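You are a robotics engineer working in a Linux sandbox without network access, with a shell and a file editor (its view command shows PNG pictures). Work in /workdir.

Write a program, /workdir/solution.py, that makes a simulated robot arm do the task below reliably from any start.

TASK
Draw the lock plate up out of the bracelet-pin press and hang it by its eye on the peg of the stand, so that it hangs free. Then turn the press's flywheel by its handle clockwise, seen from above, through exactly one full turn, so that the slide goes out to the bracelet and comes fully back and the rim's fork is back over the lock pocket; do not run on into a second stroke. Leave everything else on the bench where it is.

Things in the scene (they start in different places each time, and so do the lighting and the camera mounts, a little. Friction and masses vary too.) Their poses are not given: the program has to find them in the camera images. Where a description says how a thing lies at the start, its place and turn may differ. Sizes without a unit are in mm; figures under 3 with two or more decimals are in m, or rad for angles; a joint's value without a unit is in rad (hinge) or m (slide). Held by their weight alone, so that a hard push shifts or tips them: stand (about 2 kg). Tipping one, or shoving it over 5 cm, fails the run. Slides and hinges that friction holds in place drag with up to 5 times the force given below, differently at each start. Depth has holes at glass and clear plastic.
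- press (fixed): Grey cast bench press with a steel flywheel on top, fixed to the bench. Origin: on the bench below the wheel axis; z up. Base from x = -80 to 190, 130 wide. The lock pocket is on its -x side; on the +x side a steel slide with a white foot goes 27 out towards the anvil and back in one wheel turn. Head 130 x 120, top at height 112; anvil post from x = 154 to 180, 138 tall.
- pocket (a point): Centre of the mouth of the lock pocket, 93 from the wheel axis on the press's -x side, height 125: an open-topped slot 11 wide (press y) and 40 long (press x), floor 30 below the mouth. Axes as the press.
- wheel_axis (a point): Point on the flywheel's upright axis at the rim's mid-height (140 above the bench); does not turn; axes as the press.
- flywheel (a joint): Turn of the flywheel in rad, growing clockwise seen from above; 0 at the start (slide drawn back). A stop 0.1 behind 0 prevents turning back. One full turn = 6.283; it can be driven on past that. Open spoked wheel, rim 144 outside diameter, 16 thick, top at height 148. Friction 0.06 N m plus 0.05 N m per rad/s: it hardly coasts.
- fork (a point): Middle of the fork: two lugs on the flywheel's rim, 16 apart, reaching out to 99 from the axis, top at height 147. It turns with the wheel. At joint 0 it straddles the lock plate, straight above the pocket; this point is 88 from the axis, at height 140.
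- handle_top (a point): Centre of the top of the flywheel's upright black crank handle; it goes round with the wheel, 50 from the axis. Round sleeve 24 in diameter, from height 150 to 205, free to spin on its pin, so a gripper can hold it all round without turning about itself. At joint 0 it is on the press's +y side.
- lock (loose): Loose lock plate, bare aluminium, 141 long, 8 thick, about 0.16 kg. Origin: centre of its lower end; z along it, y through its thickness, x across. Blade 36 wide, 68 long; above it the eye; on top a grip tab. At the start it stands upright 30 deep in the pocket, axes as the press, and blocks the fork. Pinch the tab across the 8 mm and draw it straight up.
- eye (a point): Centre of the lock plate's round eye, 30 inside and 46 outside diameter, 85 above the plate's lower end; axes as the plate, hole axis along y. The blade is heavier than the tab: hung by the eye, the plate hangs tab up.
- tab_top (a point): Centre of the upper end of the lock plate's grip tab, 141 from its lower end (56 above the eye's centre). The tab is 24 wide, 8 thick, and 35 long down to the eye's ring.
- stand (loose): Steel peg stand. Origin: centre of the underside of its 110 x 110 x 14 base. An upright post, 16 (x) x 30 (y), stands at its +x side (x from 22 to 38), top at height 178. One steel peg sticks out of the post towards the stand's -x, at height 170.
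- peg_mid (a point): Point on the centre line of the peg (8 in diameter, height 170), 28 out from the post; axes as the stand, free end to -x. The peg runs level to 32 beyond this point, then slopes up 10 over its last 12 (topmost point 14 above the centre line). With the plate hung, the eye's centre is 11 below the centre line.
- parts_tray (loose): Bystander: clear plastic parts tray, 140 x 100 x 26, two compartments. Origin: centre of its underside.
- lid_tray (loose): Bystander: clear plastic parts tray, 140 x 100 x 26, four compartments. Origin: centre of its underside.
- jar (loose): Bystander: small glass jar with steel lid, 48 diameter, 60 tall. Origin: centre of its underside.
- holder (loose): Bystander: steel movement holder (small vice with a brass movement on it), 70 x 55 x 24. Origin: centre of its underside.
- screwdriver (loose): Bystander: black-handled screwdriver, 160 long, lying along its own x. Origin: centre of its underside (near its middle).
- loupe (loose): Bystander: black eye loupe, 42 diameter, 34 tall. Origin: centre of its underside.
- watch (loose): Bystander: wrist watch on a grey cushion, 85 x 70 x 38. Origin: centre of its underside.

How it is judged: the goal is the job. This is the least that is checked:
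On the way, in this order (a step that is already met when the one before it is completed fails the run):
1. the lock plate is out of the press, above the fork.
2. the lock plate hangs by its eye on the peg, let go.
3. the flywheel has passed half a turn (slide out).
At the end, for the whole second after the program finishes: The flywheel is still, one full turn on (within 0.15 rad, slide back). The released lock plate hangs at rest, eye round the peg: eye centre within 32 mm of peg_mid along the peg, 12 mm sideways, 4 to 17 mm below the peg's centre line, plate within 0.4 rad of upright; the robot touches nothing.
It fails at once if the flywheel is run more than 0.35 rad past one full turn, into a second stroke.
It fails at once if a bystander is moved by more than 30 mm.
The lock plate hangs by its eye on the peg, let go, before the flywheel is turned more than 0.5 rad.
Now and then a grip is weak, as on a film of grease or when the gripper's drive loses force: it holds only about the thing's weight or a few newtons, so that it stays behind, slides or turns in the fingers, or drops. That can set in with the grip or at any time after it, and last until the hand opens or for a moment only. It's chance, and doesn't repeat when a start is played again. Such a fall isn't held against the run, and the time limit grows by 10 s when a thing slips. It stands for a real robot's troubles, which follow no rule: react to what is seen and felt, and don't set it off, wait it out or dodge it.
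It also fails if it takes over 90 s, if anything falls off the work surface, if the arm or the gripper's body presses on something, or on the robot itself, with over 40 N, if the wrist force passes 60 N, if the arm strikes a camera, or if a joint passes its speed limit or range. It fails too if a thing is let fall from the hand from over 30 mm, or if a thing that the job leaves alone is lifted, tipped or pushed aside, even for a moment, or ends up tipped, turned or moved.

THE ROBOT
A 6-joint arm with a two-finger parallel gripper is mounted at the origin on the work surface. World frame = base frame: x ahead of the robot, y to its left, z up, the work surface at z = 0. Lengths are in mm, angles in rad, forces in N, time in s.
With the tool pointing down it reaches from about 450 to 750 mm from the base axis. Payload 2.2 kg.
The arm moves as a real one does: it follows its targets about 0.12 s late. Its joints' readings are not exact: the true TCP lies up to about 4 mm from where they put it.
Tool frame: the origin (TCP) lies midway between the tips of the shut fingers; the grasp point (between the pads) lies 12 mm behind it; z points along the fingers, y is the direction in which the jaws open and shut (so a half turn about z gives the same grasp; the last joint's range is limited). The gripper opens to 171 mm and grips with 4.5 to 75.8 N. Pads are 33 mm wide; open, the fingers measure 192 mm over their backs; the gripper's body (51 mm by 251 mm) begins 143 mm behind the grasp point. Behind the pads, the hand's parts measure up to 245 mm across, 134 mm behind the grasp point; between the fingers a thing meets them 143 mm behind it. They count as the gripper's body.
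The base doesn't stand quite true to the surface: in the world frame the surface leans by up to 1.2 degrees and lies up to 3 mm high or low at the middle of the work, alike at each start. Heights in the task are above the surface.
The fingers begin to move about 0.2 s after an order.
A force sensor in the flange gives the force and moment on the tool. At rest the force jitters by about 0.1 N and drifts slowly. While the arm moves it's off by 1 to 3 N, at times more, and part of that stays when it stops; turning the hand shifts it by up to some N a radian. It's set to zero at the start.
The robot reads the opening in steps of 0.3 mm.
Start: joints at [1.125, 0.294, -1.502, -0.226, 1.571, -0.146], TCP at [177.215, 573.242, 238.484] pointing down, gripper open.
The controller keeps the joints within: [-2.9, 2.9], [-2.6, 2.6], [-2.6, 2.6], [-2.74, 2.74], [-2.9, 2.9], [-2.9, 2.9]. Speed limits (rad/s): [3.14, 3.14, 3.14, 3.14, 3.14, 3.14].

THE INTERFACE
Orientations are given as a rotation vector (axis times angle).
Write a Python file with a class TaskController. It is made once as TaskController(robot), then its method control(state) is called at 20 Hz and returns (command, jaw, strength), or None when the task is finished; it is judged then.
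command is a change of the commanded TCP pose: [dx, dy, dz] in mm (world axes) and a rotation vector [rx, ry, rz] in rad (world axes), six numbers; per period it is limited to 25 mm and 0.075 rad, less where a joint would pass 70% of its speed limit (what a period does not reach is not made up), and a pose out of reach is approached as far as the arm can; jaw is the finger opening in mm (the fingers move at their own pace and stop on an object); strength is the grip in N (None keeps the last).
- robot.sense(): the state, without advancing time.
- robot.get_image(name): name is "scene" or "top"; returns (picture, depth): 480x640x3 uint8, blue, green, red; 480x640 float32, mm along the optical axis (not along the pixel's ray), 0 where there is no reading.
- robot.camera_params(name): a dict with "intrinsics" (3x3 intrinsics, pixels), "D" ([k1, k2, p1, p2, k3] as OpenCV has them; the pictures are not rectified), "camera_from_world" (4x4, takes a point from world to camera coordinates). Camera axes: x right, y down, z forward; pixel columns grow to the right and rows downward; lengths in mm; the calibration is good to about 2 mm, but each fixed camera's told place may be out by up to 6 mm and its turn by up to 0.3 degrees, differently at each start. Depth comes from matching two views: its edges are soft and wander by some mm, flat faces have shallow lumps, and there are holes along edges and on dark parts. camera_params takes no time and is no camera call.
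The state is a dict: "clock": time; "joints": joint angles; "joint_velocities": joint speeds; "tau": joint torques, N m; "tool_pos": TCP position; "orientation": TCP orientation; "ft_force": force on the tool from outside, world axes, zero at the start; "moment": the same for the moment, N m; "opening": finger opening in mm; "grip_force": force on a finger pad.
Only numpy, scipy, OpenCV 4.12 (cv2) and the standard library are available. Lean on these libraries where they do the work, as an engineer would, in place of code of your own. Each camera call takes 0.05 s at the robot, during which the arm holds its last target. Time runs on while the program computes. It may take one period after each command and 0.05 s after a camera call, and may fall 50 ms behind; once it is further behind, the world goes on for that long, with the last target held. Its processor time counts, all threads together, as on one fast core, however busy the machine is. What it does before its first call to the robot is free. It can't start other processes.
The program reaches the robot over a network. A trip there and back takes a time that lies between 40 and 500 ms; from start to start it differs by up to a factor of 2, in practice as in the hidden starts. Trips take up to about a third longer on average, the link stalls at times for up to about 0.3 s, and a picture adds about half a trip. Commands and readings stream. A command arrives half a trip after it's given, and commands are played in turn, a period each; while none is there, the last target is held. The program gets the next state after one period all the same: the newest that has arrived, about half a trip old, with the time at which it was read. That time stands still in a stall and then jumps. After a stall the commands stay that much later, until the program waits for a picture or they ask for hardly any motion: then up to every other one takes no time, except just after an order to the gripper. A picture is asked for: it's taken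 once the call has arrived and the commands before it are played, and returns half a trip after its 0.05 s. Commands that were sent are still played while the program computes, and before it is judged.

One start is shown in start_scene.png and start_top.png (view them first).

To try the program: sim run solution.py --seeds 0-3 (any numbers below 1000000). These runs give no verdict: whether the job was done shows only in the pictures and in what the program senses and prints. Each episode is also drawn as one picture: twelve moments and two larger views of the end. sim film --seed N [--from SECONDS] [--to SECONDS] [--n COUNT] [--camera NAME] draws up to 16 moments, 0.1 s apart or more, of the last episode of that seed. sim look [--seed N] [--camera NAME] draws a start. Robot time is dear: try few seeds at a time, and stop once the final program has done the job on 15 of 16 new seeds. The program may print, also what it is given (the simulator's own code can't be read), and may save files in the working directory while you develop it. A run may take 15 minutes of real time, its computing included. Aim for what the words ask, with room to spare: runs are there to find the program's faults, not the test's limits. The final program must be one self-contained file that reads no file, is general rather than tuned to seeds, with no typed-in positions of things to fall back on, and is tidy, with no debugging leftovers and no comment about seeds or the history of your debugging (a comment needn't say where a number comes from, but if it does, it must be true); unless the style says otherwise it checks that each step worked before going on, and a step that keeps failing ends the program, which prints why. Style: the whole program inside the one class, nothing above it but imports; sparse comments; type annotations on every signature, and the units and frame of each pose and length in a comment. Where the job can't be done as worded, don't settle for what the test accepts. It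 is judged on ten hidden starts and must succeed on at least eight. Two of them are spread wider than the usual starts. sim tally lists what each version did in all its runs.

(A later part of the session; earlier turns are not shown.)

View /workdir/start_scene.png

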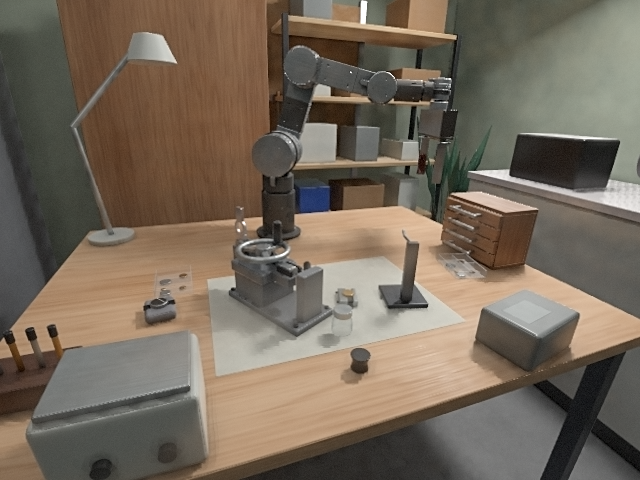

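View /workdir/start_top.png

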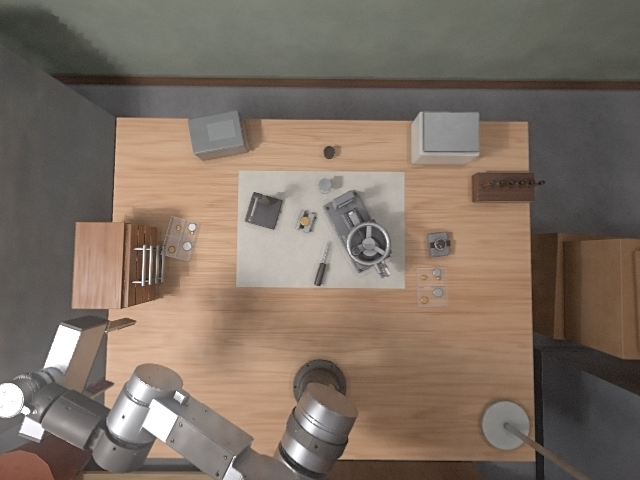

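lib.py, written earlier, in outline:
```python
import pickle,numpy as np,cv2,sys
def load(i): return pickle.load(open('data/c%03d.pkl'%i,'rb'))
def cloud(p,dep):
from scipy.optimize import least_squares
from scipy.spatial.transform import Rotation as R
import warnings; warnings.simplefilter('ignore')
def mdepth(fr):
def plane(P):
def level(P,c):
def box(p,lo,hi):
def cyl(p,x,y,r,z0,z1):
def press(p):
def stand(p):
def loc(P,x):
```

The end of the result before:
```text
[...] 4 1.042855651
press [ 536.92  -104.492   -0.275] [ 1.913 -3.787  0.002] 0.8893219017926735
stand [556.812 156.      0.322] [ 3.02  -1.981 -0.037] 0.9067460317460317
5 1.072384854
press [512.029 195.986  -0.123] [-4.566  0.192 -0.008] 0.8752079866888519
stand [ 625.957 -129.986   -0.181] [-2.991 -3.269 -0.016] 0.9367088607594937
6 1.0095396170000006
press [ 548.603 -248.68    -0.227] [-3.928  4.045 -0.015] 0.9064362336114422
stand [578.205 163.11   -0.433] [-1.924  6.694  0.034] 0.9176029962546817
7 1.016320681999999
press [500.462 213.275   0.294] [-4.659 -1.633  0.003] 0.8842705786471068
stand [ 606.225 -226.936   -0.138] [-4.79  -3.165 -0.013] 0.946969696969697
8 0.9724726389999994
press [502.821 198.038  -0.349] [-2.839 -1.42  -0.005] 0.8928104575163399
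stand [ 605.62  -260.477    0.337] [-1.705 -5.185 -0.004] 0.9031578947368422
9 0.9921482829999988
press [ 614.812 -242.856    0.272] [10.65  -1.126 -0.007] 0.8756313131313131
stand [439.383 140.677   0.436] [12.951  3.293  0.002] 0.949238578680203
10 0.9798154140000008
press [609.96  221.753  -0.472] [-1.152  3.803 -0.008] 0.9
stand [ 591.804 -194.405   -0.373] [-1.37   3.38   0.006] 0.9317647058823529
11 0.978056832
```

```bash
cd /workdir; cat > go.sh <<'E'
cat solution.py devtail.py $2 > dev.py; sim run dev.py --seeds $1
E
time sh go.sh 0-0; ls pics
```

```text
seed 0: ran (44.2 s, 1.23 s of it while the program computed)
  peaks (forces smoothed over 0.04 s; joint_speed as a share of its limit): {'wrist_N': 33.1, 'joint_speed': 0.24}
  printed:
    0.00 press [438.68 295.63  -0.48] [7.32 4.17 0.  ] 0.876
    0.00 stand [538.13 -96.67   0.23] [ 8.39  0.33 -0.  ] 0.955
    6.17 reach [ -2.88  -5.88 -11.19] [0.01 0.02 0.  ]
    7.02 reach [0.3  0.17 0.6 ] [ 0. -0. -0.]
    8.40 reach [-0.23 -0.1  -0.19] [-0.  0.  0.]
    8.40 grip
    11.90 hold [-0.06 -0.76 31.23] 7.751
    17.14 reach [-0.01 -0.01 -0.29] [ 0.  0. -0.]
    17.14 look
    17.14 plate [-0. -0.  0.] 1.778 0.955 264
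    17.14 hold [[ 1.    0.    0.   -0.06]
     [ 0.   -1.   -0.   -1.76]
     [ 0.    0.   -1.   31.52]
     [ 0.    0.    0.    1.  ]] 0.955
    18.67 reach [-0.22  0.24 -0.16] [0. 0. 0.]
    18.67 thread
    21.87 touch [ -5.87  -0.25 160.89]
    27.56 reach [ 0.19 -0.28  0.13] [ 0. -0. -0.]
    28.91 reach [0.17 0.09 0.57] [ 0. -0.  0.]
    28.91 grip
    32.41 crank [  0.02  46.41 171.69] 22.916
    40.51 cranked [ -1.65  46.42 171.6 ] 22.916
    Done
    LOG 0
seed 0 drawn, picture: /workdir/pics/film_13_0.png
1 run
a.png
all_scene.png
all_top.png
b.png
film_13_0.png

real	0m38.589s
user	0m0.028s
sys	0m0.004s
```

View /workdir/pics/film_13_0.png

```bash
cd /workdir; cat > tr.py <<'E'
from lib import *
L=pickle.load(open('logs/%03d.pkl'%int(sys.argv[1]),'rb'));F=L['bench']@L[sys.argv[2]]
a,b,st=float(sys.argv[3]),float(sys.argv[4]),int(sys.argv[5]);c=L['rec'][0][0]['tool_pos'].copy()
np.set_printoptions(precision=1,floatmode='fixed')
for i,(s,o) in enumerate(L['rec']):
    if o is None:break
    if a<=s['clock']<=b and i%st==0:print('%.2f'%s['clock'],(c-F[:3,3])@F[:3,:3],(s['tool_pos']-F[:3,3])@F[:3,:3],s['ft_force']@F[:3,:3],'%.1f %.1f'%(s['opening'],s['grip_force']),*o[1:])
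    c=c+o[0][:3]
E
python3 tr.py 0 press 0 8 6; python3 tr.py 0 press 8 14.5 3;echo; python3 tr.py 0 stand 18.5 23.5 3;echo; python3 tr.py 0 press 28.8 41.5 4
cat > ims.py <<'E'
from lib import *
L=pickle.load(open('logs/%03d.pkl'%int(sys.argv[1]),'rb'));T=[]
print([(i,n,round(t,1)) for i,(n,t,_) in enumerate(L['im'])])
for i in map(int,sys.argv[2:]):
    n,t,(im,dep)=L['im'][i];x,y=(170,140) if n=='top' else (170,150)
    P=cloud(L['par'][n],dep);v=P[...,2]+15 if n=='top' else (dep-700)/2.5
    h=cv2.applyColorMap(np.clip(v,0,255).astype(np.uint8),cv2.COLORMAP_TURBO);h[dep==0]=0
    f=lambda a,m:cv2.resize(a[y:y+190,x:x+300],None,fx=3,fy=3,interpolation=m)
    T.append(np.hstack([f(im,2),f(h,0)]))
cv2.imwrite('pics/a.png',np.vstack(T))
E
python3 ims.py 0 7 11 15
```

View /workdir/pics/a.png

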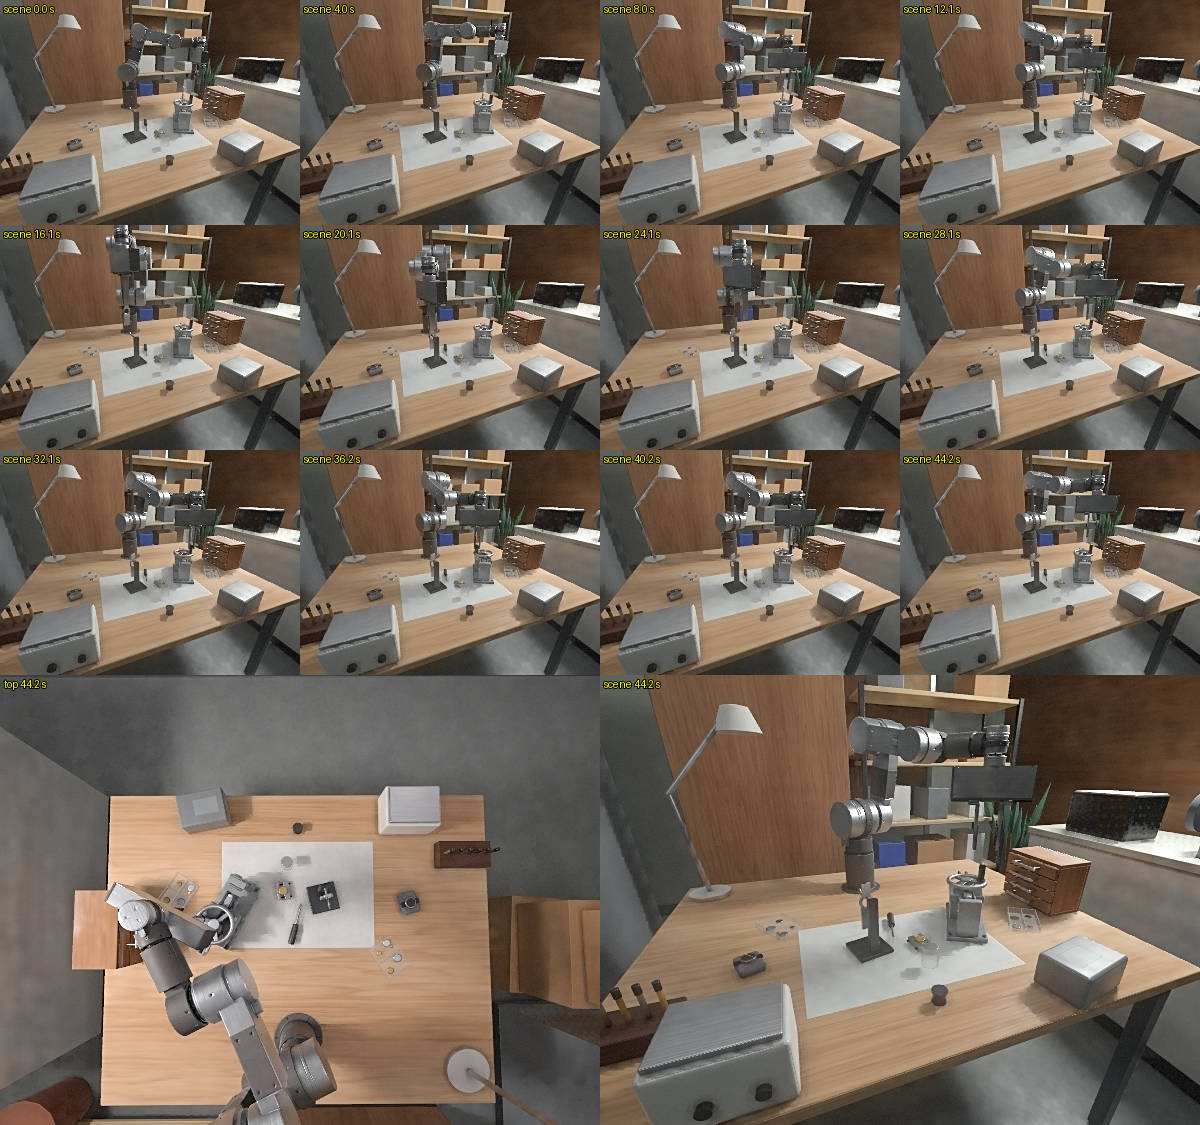

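```text
0.00 [-360.6  123.5  214.1] [-360.6  123.5  214.1] [0.0 0.0 0.0] 171.5 0.0 171.0 20.0
2.42 [-360.6  123.5  231.5] [-360.6  123.5  214.6] [-0.0 -0.0 -2.0] 171.2 0.0 50.0 20.0
2.72 [-360.6  123.5  272.4] [-361.2  127.9  254.6] [-0.6  1.5 -1.4] 142.6 0.0 50.0 20.0
3.01 [-358.1  123.1  274.1] [-361.1  129.2  282.7] [-0.3 -0.1  0.5] 105.5 0.0 50.0 20.0
3.31 [-324.9  116.9  274.9] [-352.9  128.1  284.5] [-0.1  0.0 -0.3] 67.4 0.0 50.0 20.0
3.62 [-269.2  101.5  276.1] [-307.6  118.7  285.7] [ 1.7  0.1 -1.1] 50.2 0.0 50.0 20.0
3.92 [-216.1   80.6  277.4] [-252.0  101.4  287.5] [ 5.2  0.6 -1.0] 49.9 0.0 50.0 20.0
4.22 [-167.2   54.8  278.7] [-200.3   78.8  289.1] [ 8.6 -2.0  1.3] 49.9 0.0 50.0 20.0
4.51 [-123.2   25.0  280.0] [-154.1   52.4  290.6] [ 9.9 -3.0 -0.3] 49.9 0.0 50.0 20.0
4.82 [-96.2   2.9 280.9] [-111.7   22.5  292.7] [11.5 -6.3 -0.2] 49.9 0.0 50.0 20.0
5.12 [-93.0  -0.0 280.5] [-93.9   7.3 293.2] [10.7 -7.7  0.4] 49.9 0.0 50.0 20.0
5.42 [-93.0  -0.0 253.5] [-92.9   7.2 286.8] [10.7 -7.1  1.5] 49.9 0.0 50.0 20.0
5.72 [-93.0  -0.0 251.0] [-93.6   5.3 261.1] [11.6 -7.7 -0.3] 49.9 0.0 50.0 20.0
6.02 [-93.0  -0.0 251.0] [-93.1   6.6 262.3] [11.0 -7.2  0.5] 49.9 0.0 50.0 20.0
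6.31 [-92.9  -4.4 243.5] [-93.2   6.4 262.0] [11.2 -7.5  0.0] 49.9 0.0 50.0 20.0
6.62 [-92.8  -6.6 239.8] [-93.5  -1.2 249.3] [11.1 -7.6 -0.9] 49.9 0.0 50.0 20.0
6.90 [-92.8  -6.6 239.8] [-93.1  -0.2 250.6] [10.7 -7.6  0.9] 49.9 0.0 50.0 20.0
7.40 [-92.8  -6.5 228.0] [-93.0   0.1 250.7] [11.0 -7.5  0.6] 49.9 0.0 50.0 20.0
7.69 [-92.7  -6.3 204.3] [-93.0  -0.5 230.0] [10.8 -7.2  0.5] 49.9 0.0 50.0 20.0
8.00 [-92.7  -6.3 200.4] [-93.2  -1.0 210.3] [10.9 -7.7 -0.5] 49.9 0.0 50.0 20.0
8.00 [-92.7  -6.3 200.4] [-93.2  -1.0 210.3] [10.9 -7.7 -0.5] 49.9 0.0 50.0 20.0
8.15 [-92.7  -6.3 200.4] [-92.7   0.2 211.3] [11.0 -7.4  0.4] 49.9 0.0 50.0 20.0
8.30 [-92.7  -6.3 200.4] [-92.8   0.3 211.4] [11.4 -7.3  0.5] 49.9 0.0 50.0 20.0
8.44 [-92.7  -6.3 200.4] [-92.8   0.3 211.4] [10.8 -7.6  0.7] 49.9 0.0 0.0 8.0
8.60 [-92.7  -6.2 200.4] [-92.8   0.3 211.3] [11.3 -7.5  0.4] 49.9 0.0 0.0 8.0
8.75 [-92.7  -6.2 200.4] [-92.8   0.2 211.3] [11.2 -7.6  0.0] 45.8 0.0 0.0 8.0
8.90 [-92.7  -6.2 200.4] [-92.9   0.2 211.3] [11.0 -7.6  0.0] 28.0 0.0 0.0 8.0
9.05 [-92.7  -6.2 200.4] [-92.9   0.2 211.2] [11.1 -7.7 -0.0] 9.1 0.0 0.0 8.0
9.19 [-92.7  -6.2 200.4] [-92.8   0.1 211.2] [11.1 -8.7  0.9] 8.1 8.0 0.0 8.0
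9.35 [-92.7  -6.2 200.4] [-92.8   0.1 211.2] [11.3 -8.4  0.7] 8.1 8.0 0.0 8.0
9.45 [-92.7  -6.3 200.4] [-92.8   0.1 211.2] [11.2 -8.3  0.7] 8.1 8.0 0.0 8.0
9.64 [-92.7  -6.3 200.4] [-92.8   0.1 211.2] [11.5 -8.3  0.7] 8.1 8.0 0.0 8.0
9.80 [-92.7  -6.4 200.4] [-92.9   0.0 211.2] [11.2 -8.1  0.5] 8.1 8.0 0.0 8.0
9.95 [-92.7  -6.4 200.4] [-92.9   0.0 211.2] [11.3 -8.2  0.9] 8.1 8.0 0.0 8.0
10.10 [-92.7  -6.4 200.4] [-92.9  -0.0 211.2] [11.3 -8.4  0.9] 8.1 8.0 0.0 8.0
10.25 [-92.7  -6.5 200.4] [-92.9  -0.0 211.2] [11.2 -8.3  1.0] 8.1 8.0 0.0 8.0
10.40 [-92.7  -6.5 200.4] [-93.0  -0.1 211.2] [11.4 -8.2  0.7] 8.1 8.0 0.0 8.0
10.55 [-92.7  -6.5 200.4] [-93.0  -0.1 211.2] [11.6 -7.9  0.7] 8.1 8.0 0.0 8.0
10.70 [-92.7  -6.5 200.4] [-93.0  -0.1 211.2] [11.7 -8.0  0.6] 8.1 8.0 0.0 8.0
10.85 [-92.7  -6.6 200.4] [-93.0  -0.1 211.2] [11.4 -8.1  0.6] 8.1 8.0 0.0 8.0
11.00 [-92.7  -6.6 200.4] [-93.0  -0.1 211.2] [11.6 -7.9  0.5] 8.1 7.9 0.0 50.0
11.14 [-92.7  -6.7 200.4] [-92.9  -0.4 211.2] [ 10.7 -10.0   2.5] 7.8 49.9 0.0 50.0
11.30 [-92.7  -6.8 200.4] [-92.9  -0.4 211.2] [10.9 -9.6  2.6] 7.8 49.9 0.0 50.0
11.44 [-92.7  -7.0 200.4] [-92.9  -0.5 211.2] [11.1 -9.4  2.1] 7.8 49.9 0.0 50.0
11.59 [-92.7  -7.1 200.4] [-92.9  -0.6 211.2] [11.1 -8.8  2.4] 7.8 49.9 0.0 50.0
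11.75 [-92.7  -7.2 200.4] [-92.9  -0.7 211.2] [11.5 -8.8  1.9] 7.8 49.9 0.0 50.0
11.90 [-92.7  -7.3 200.4] [-92.9  -0.8 211.2] [11.6 -8.4  1.6] 7.8 49.9 0.0 50.0
12.05 [-92.7  -7.3 206.3] [-93.0  -0.8 211.2] [11.3 -8.3  1.4] 7.8 49.9 0.0 50.0
12.18 [-92.7  -7.3 215.2] [-93.9  -1.8 211.3] [11.2 -7.1 -2.1] 7.8 49.9 0.0 50.0
12.34 [-92.7  -7.3 224.0] [-93.5  -0.9 220.9] [11.1 -6.8 -1.0] 7.8 49.9 0.0 50.0
12.49 [-92.7  -7.3 232.9] [-93.2  -0.9 230.2] [10.7 -6.9 -1.6] 7.8 49.9 0.0 50.0
12.64 [-92.7  -7.3 241.8] [-93.1  -0.8 239.1] [10.7 -7.4 -1.4] 7.8 49.9 0.0 50.0
12.79 [-92.7  -7.3 250.6] [-93.0  -0.8 248.0] [10.8 -7.0 -1.9] 7.8 49.9 0.0 50.0
12.94 [-92.7  -7.3 259.5] [-93.0  -0.9 256.8] [11.4 -7.7 -1.7] 7.8 49.9 0.0 50.0
13.10 [-92.7  -7.3 265.4] [-92.9  -0.9 266.1] [11.1 -6.8 -2.2] 7.8 49.9 0.0 50.0
13.24 [-92.7  -7.3 270.3] [-92.8  -0.6 274.3] [11.0 -7.6 -1.5] 7.8 49.9 0.0 50.0
13.40 [-92.7  -7.3 291.1] [-93.2  -1.4 277.0] [10.9 -7.4 -2.6] 7.8 49.9 0.0 50.0
13.55 [-92.7  -7.3 315.1] [-93.5  -2.0 289.4] [10.7 -7.1 -2.9] 7.8 49.9 0.0 50.0
13.69 [-92.7  -7.3 325.1] [-92.9  -0.8 313.8] [11.2 -6.4 -1.2] 7.8 49.9 0.0 50.0
13.85 [-91.7  -7.6 325.4] [-92.3   0.3 335.2] [10.7 -7.4  0.8] 7.8 49.9 0.0 50.0
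14.00 [-79.7 -12.4 325.4] [-92.9  -1.2 336.0] [10.6 -6.8 -1.1] 7.8 49.9 0.0 50.0
14.15 [-48.3 -26.7 325.4] [-87.5  -3.3 335.7] [ 8.6 -5.9 -1.1] 7.8 49.9 0.0 50.0
14.30 [ -8.0 -49.4 325.4] [-64.7 -12.4 335.9] [ 9.3 -6.2 -0.9] 7.8 49.9 0.0 50.0
14.44 [ 30.7 -76.3 325.4] [-29.3 -30.2 335.9] [10.6 -7.1 -3.2] 7.8 49.9 0.0 50.0

18.52 [-75.9  -5.1 198.4] [-71.7  -0.3 209.6] [ -2.8 -16.9  -0.8] 7.8 49.9 0.0 50.0
18.67 [-75.9  -5.1 198.4] [-71.6  -0.3 209.7] [ -2.9 -16.7  -1.1] 7.8 49.9 0.0 50.0
18.83 [-70.9  -5.0 198.1] [-71.8  -0.2 209.4] [ -3.0 -16.5  -1.2] 7.8 49.9 0.0 50.0
18.98 [-64.9  -5.0 197.6] [-69.4   0.3 209.1] [ -3.8 -16.9  -1.8] 7.8 49.9 0.0 50.0
19.13 [-59.0  -4.9 197.1] [-62.9   0.1 208.4] [ -3.2 -17.0  -1.3] 7.8 49.9 0.0 50.0
19.28 [-53.0  -4.9 196.7] [-56.9   0.2 207.8] [ -3.7 -16.5  -1.6] 7.8 49.9 0.0 50.0
19.43 [-48.0  -4.8 196.3] [-51.2   0.2 207.5] [ -2.8 -16.6  -1.5] 7.8 49.9 0.0 50.0
19.58 [-42.0  -4.8 194.9] [-45.3   0.2 207.0] [ -2.1 -16.5  -1.3] 7.8 49.9 0.0 50.0
19.73 [-34.8  -4.8 193.3] [-40.1   0.2 206.4] [ -3.4 -16.5  -0.7] 7.8 49.9 0.0 50.0
19.88 [-27.6  -4.8 191.7] [-33.1   0.2 204.5] [ -3.6 -16.7  -1.6] 7.8 49.9 0.0 50.0
20.02 [-20.4  -4.8 190.1] [-26.7   0.2 202.9] [ -3.0 -16.4  -1.9] 7.8 49.9 0.0 50.0
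20.17 [-13.2  -4.8 188.5] [-19.5   0.2 201.4] [ -3.1 -17.2  -1.0] 7.8 49.9 0.0 50.0
20.33 [-12.0  -4.8 188.3] [-11.5   0.2 199.7] [ -2.6 -16.9  -1.2] 7.8 49.9 0.0 50.0
20.48 [-12.0  -4.8 188.3] [ -8.4   0.4 198.4] [ -2.5 -16.9  -1.7] 7.8 49.9 0.0 50.0
20.96 [-12.0  -4.8 187.8] [ -8.1   0.2 198.9] [ -2.5 -16.8  -1.2] 7.8 49.9 0.0 50.0
21.12 [-12.0  -4.8 186.3] [ -7.9   0.1 199.1] [ -2.9 -16.6  -1.4] 7.8 49.9 0.0 50.0
21.27 [-12.0  -4.8 184.8] [ -7.2  -0.3 199.3] [ -2.5 -16.5  -0.5] 7.8 49.9 0.0 50.0
21.42 [-12.0  -4.8 183.3] [ -7.9   0.1 196.7] [ -2.5 -16.2  -1.0] 7.8 49.9 0.0 50.0
21.57 [-12.0  -4.8 181.8] [ -8.0   0.1 194.8] [ -2.4 -16.3  -1.3] 7.8 49.9 0.0 50.0
21.73 [-12.0  -4.8 180.3] [ -8.0   0.2 193.1] [ -2.4 -16.7  -0.9] 7.8 49.9 0.0 50.0
21.87 [-12.0  -4.8 178.8] [ -7.7  -0.3 192.4] [ -2.7 -17.0   2.1] 7.8 49.9 36 50.0
22.02 [-12.0  -4.8 178.8] [ -7.0  -0.9 192.1] [ -4.3 -16.5   7.2] 7.8 49.9 36 50.0
22.15 [-12.0  -4.8 178.8] [ -6.7  -1.0 192.0] [ -5.3 -15.7   9.1] 7.8 49.9 36 50.0
22.15 [-12.0  -4.8 178.8] [ -6.7  -1.0 192.0] [ -5.3 -15.7   9.1] 7.8 49.9 36 50.0
22.47 [-12.0  -4.8 178.8] [ -8.2   0.3 189.1] [ -2.7 -16.6   0.0] 35.0 0.0 36 50.0
22.62 [-12.0  -4.8 178.8] [ -8.3   0.4 189.1] [ -2.7 -16.7   0.4] 36.1 0.0 36 50.0
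22.77 [-12.0  -4.8 180.8] [ -8.3   0.4 189.1] [ -2.5 -16.9  -0.0] 36.1 0.0 36 50.0
22.93 [-12.0  -4.8 197.0] [ -8.7   0.6 188.8] [ -2.4 -16.5   0.9] 36.1 0.0 36 50.0
23.07 [-12.0  -4.8 218.8] [-10.1   1.6 194.7] [ -3.4 -17.0  -1.1] 36.1 0.0 36 50.0
23.23 [-12.0  -4.8 240.6] [ -8.3   0.6 217.1] [ -3.5 -15.9   0.1] 36.1 0.0 36 50.0
23.38 [-12.0  -4.8 256.7] [ -8.2   0.6 239.1] [ -2.4 -16.4  -0.1] 36.1 0.0 36 50.0

28.81 [  0.2  43.5 160.9] [  0.0  50.1 171.8] [11.1 -7.0  0.8] 60.0 0.0 60 50.0
29.01 [  0.2  43.5 160.9] [  0.0  50.1 171.8] [11.3 -7.0  0.6] 60.0 0.0 0.0 8.0
29.21 [  0.2  43.5 160.9] [  0.0  50.0 171.9] [11.2 -7.5  0.1] 60.0 0.0 0.0 8.0
29.39 [  0.2  43.5 160.9] [ -0.0  50.0 171.9] [11.0 -7.4 -0.2] 43.1 0.0 0.0 8.0
29.61 [  0.2  42.9 160.9] [  2.9  46.9 171.7] [ 10.4 -19.6   6.8] 23.6 8.0 0.0 8.0
29.81 [  0.2  41.5 160.9] [  2.9  46.7 171.7] [ 12.7 -15.1   4.3] 23.6 8.0 0.0 8.0
30.01 [  0.2  40.9 160.9] [  1.8  46.5 171.7] [14.6 -9.7 -0.1] 23.3 8.0 0.0 8.0
30.15 [  0.2  40.5 160.9] [  1.0  46.6 171.7] [ 14.4 -10.8   0.7] 23.6 8.0 0.0 8.0
30.41 [  0.2  40.1 160.9] [  0.5  46.6 171.7] [ 14.8 -11.0   0.8] 23.6 8.0 0.0 8.0
30.61 [  0.2  39.7 160.9] [  0.2  46.5 171.7] [ 14.9 -10.7   0.7] 23.6 8.0 0.0 8.0
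30.81 [  0.2  39.4 160.9] [ -0.2  46.5 171.7] [14.4 -9.5  0.4] 23.6 8.0 0.0 8.0
31.01 [  0.2  39.2 160.9] [ -0.6  46.4 171.7] [14.7 -7.4 -1.1] 23.3 8.0 0.0 8.0
31.20 [  0.2  39.3 160.9] [ -0.9  46.3 171.7] [14.5 -5.4 -2.1] 23.3 8.0 0.0 8.0
31.39 [  0.2  39.6 160.9] [ -0.9  46.3 171.7] [13.8 -4.8 -2.3] 23.3 8.0 0.0 40.0
31.59 [  0.2  39.9 160.9] [ -0.8  46.2 171.7] [13.0 -3.8 -2.6] 22.9 40.0 0.0 40.0
31.81 [  0.2  40.3 160.9] [ -0.8  46.3 171.7] [10.1 -6.4 -0.2] 22.9 40.0 0.0 40.0
32.01 [  0.2  40.4 160.9] [ -0.3  46.4 171.7] [ 8.2 -9.3  2.2] 22.9 40.0 0.0 40.0
32.21 [  0.2  40.2 160.9] [ -0.1  46.4 171.7] [  8.4 -10.0   3.1] 22.9 40.0 0.0 40.0
32.41 [  0.2  39.9 160.9] [  0.0  46.4 171.7] [ 8.1 -9.9  3.3] 22.9 40.0 0.0 40.0
32.60 [  1.0  39.9 160.9] [  0.1  46.4 171.7] [  8.2 -10.7   3.9] 22.9 40.0 0.0 40.0
32.81 [  6.1  39.5 160.9] [  0.3  46.4 171.7] [ 7.8 -9.3  3.2] 22.9 40.0 0.0 40.0
33.01 [ 14.6  37.8 160.9] [  5.2  46.4 171.7] [ 6.4 -8.1  1.3] 22.9 40.0 0.0 40.0
33.21 [ 22.9  34.4 160.9] [ 13.6  45.1 171.8] [ 8.1 -2.5 -1.3] 22.9 40.0 0.0 40.0
33.40 [ 30.5  29.6 160.9] [ 21.7  42.4 171.9] [10.0  2.2 -5.5] 22.9 40.0 0.0 40.0
33.61 [ 37.1  23.6 160.9] [ 30.4  37.7 171.9] [13.4  3.9 -6.7] 22.9 40.0 0.0 40.0
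33.81 [ 42.5  16.5 160.9] [ 38.3  31.0 172.0] [16.2  3.2 -6.3] 22.9 40.0 0.0 40.0
34.01 [ 46.6   8.5 160.9] [ 44.5  23.1 172.0] [16.1  0.7 -5.3] 22.9 40.0 0.0 40.0
34.21 [ 49.2  -0.1 160.9] [ 48.9  14.7 172.1] [15.2 -1.2 -5.0] 22.9 40.0 0.0 40.0
34.39 [ 50.2  -9.0 160.9] [ 51.3   6.6 172.1] [14.7 -2.7 -4.3] 22.9 40.0 0.0 40.0
34.60 [ 49.6 -18.0 160.9] [ 52.3  -2.4 172.1] [13.8 -5.3 -2.6] 22.9 40.0 0.0 40.0
34.79 [ 47.4 -26.7 160.9] [ 52.2  -6.7 172.1] [16.1 -2.3 -3.4] 22.9 40.0 0.0 40.0
35.00 [ 43.7 -34.8 160.9] [ 50.7 -16.1 172.1] [15.7 -4.3 -4.3] 22.9 40.0 0.0 40.0
35.21 [ 38.6 -42.2 160.9] [ 47.5 -25.0 172.1] [15.4 -4.4 -3.2] 22.9 40.0 0.0 40.0
35.41 [ 32.2 -48.5 160.9] [ 42.8 -32.9 172.1] [15.9 -5.6 -3.5] 22.9 40.0 0.0 40.0
35.61 [ 24.9 -53.6 160.9] [ 36.7 -39.8 172.1] [16.3 -6.8 -2.6] 22.9 40.0 0.0 40.0
35.80 [ 16.7 -57.3 160.9] [ 30.0 -45.2 172.1] [16.3 -7.1 -2.1] 22.9 40.0 0.0 40.0
36.01 [  8.0 -59.5 160.9] [ 21.6 -49.7 172.1] [16.5 -8.4 -0.1] 22.9 40.0 0.0 40.0
36.21 [ -0.9 -60.1 160.9] [ 12.8 -52.5 172.0] [16.2 -9.8 -0.4] 22.9 40.0 0.0 40.0
36.41 [ -9.9 -59.1 160.9] [  3.6 -53.6 172.0] [14.9 -8.7 -0.4] 22.9 40.0 0.0 40.0
36.60 [-18.4 -56.5 160.9] [ -5.3 -53.0 171.9] [15.4 -7.3 -0.3] 22.9 40.0 0.0 40.0
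36.81 [-26.4 -52.5 160.9] [-14.7 -50.8 171.9] [17.4 -3.9 -3.8] 22.9 40.0 0.0 40.0
37.01 [-33.6 -47.0 160.9] [-22.9 -47.1 171.9] [ 22.5   2.9 -10.7] 22.9 40.0 0.0 40.0
37.20 [-39.6 -40.4 160.9] [-29.2 -43.0 172.0] [ 30.8   8.9 -19.7] 22.9 40.0 0.0 40.0
37.41 [-44.4 -32.8 160.9] [-34.3 -38.3 172.0] [ 32.1   6.5 -17.8] 22.9 40.0 0.0 40.0
37.61 [-47.7 -24.5 160.9] [-39.0 -32.1 171.9] [ 28.8  -1.1 -12.5] 22.9 40.0 0.0 40.0
37.81 [-49.5 -15.7 160.9] [-43.1 -24.5 171.8] [24.5 -5.8 -6.4] 22.9 40.0 0.0 40.0
37.99 [-49.7  -6.8 160.9] [-45.8 -16.8 171.7] [22.4 -8.6 -3.3] 22.9 40.0 0.0 40.0
38.21 [-48.3   2.1 160.9] [-47.4  -7.2 171.7] [ 20.4 -11.3   0.5] 22.9 40.0 0.0 40.0
38.41 [-45.3  10.5 160.9] [-47.2   1.9 171.6] [ 18.4 -13.1   2.4] 22.9 40.0 0.0 40.0
38.61 [-40.9  18.3 160.9] [-45.4  10.7 171.6] [ 16.0 -13.6   3.5] 22.9 40.0 0.0 40.0
38.81 [-35.2  25.2 160.9] [-42.1  19.0 171.6] [ 15.2 -14.3   5.2] 22.9 40.0 0.0 40.0
39.01 [-28.3  31.0 160.9] [-37.4  26.6 171.6] [ 14.6 -15.3   6.8] 22.9 40.0 0.0 40.0
39.21 [-20.5  35.4 160.9] [-31.5  33.1 171.6] [ 12.9 -16.3   7.9] 22.9 40.0 0.0 40.0
39.41 [-12.0  38.3 160.9] [-24.7  38.5 171.6] [ 12.3 -17.0   9.4] 22.9 40.0 0.0 40.0
39.61 [ -4.0  39.7 160.9] [-17.1  42.5 171.6] [ 10.5 -16.2  10.7] 22.9 40.0 0.0 40.0
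39.81 [ -0.2  39.9 160.9] [ -9.2  45.2 171.6] [  8.9 -17.6  10.9] 22.9 40.0 0.0 40.0
40.01 [  0.2  39.9 160.9] [ -3.3  46.2 171.6] [  8.7 -16.0  10.9] 22.9 40.0 0.0 40.0
40.19 [  0.2  39.9 160.9] [ -1.7  46.4 171.6] [  8.8 -15.5  11.0] 22.9 40.0 0.0 40.0
40.41 [  0.2  39.9 160.9] [ -1.6  46.4 171.6] [  8.2 -15.6  10.6] 22.9 40.0 0.0 40.0
40.61 [  0.2  39.9 160.9] [ -1.6  46.4 171.6] [  8.6 -15.8  10.4] 22.9 40.0 60 40.0
40.81 [  0.2  39.9 160.9] [ -1.7  46.4 171.6] [  9.1 -15.3   9.8] 23.3 22.5 60 40.0
41.01 [  0.2  39.9 160.9] [ -2.5  46.8 170.5] [10.9 -7.5  0.6] 43.8 0.0 60 40.0
41.20 [  0.2  39.9 160.9] [ -1.1  46.4 170.9] [11.1 -7.1  0.1] 59.3 0.0 60 40.0
41.41 [  0.2  39.9 162.9] [ -0.5  46.2 171.1] [11.1 -7.1  0.2] 60.0 0.0 60 40.0
[(0, 'top', 0.1), (1, 'top', 0.3), (2, 'top', 0.4), (3, 'scene', 0.6), (4, 'scene', 0.8), (5, 'scene', 1.0), (6, 'scene', 7.2), (7, 'scene', 17.3), (8, 'scene', 17.5), (9, 'scene', 20.7), (10, 'scene', 20.9), (11, 'scene', 26.0), (12, 'scene', 26.2), (13, 'top', 26.3), (14, 'top', 26.5), (15, 'scene', 42.3), (16, 'scene', 42.4), (17, 'top', 42.6), (18, 'top', 42.8)]
```

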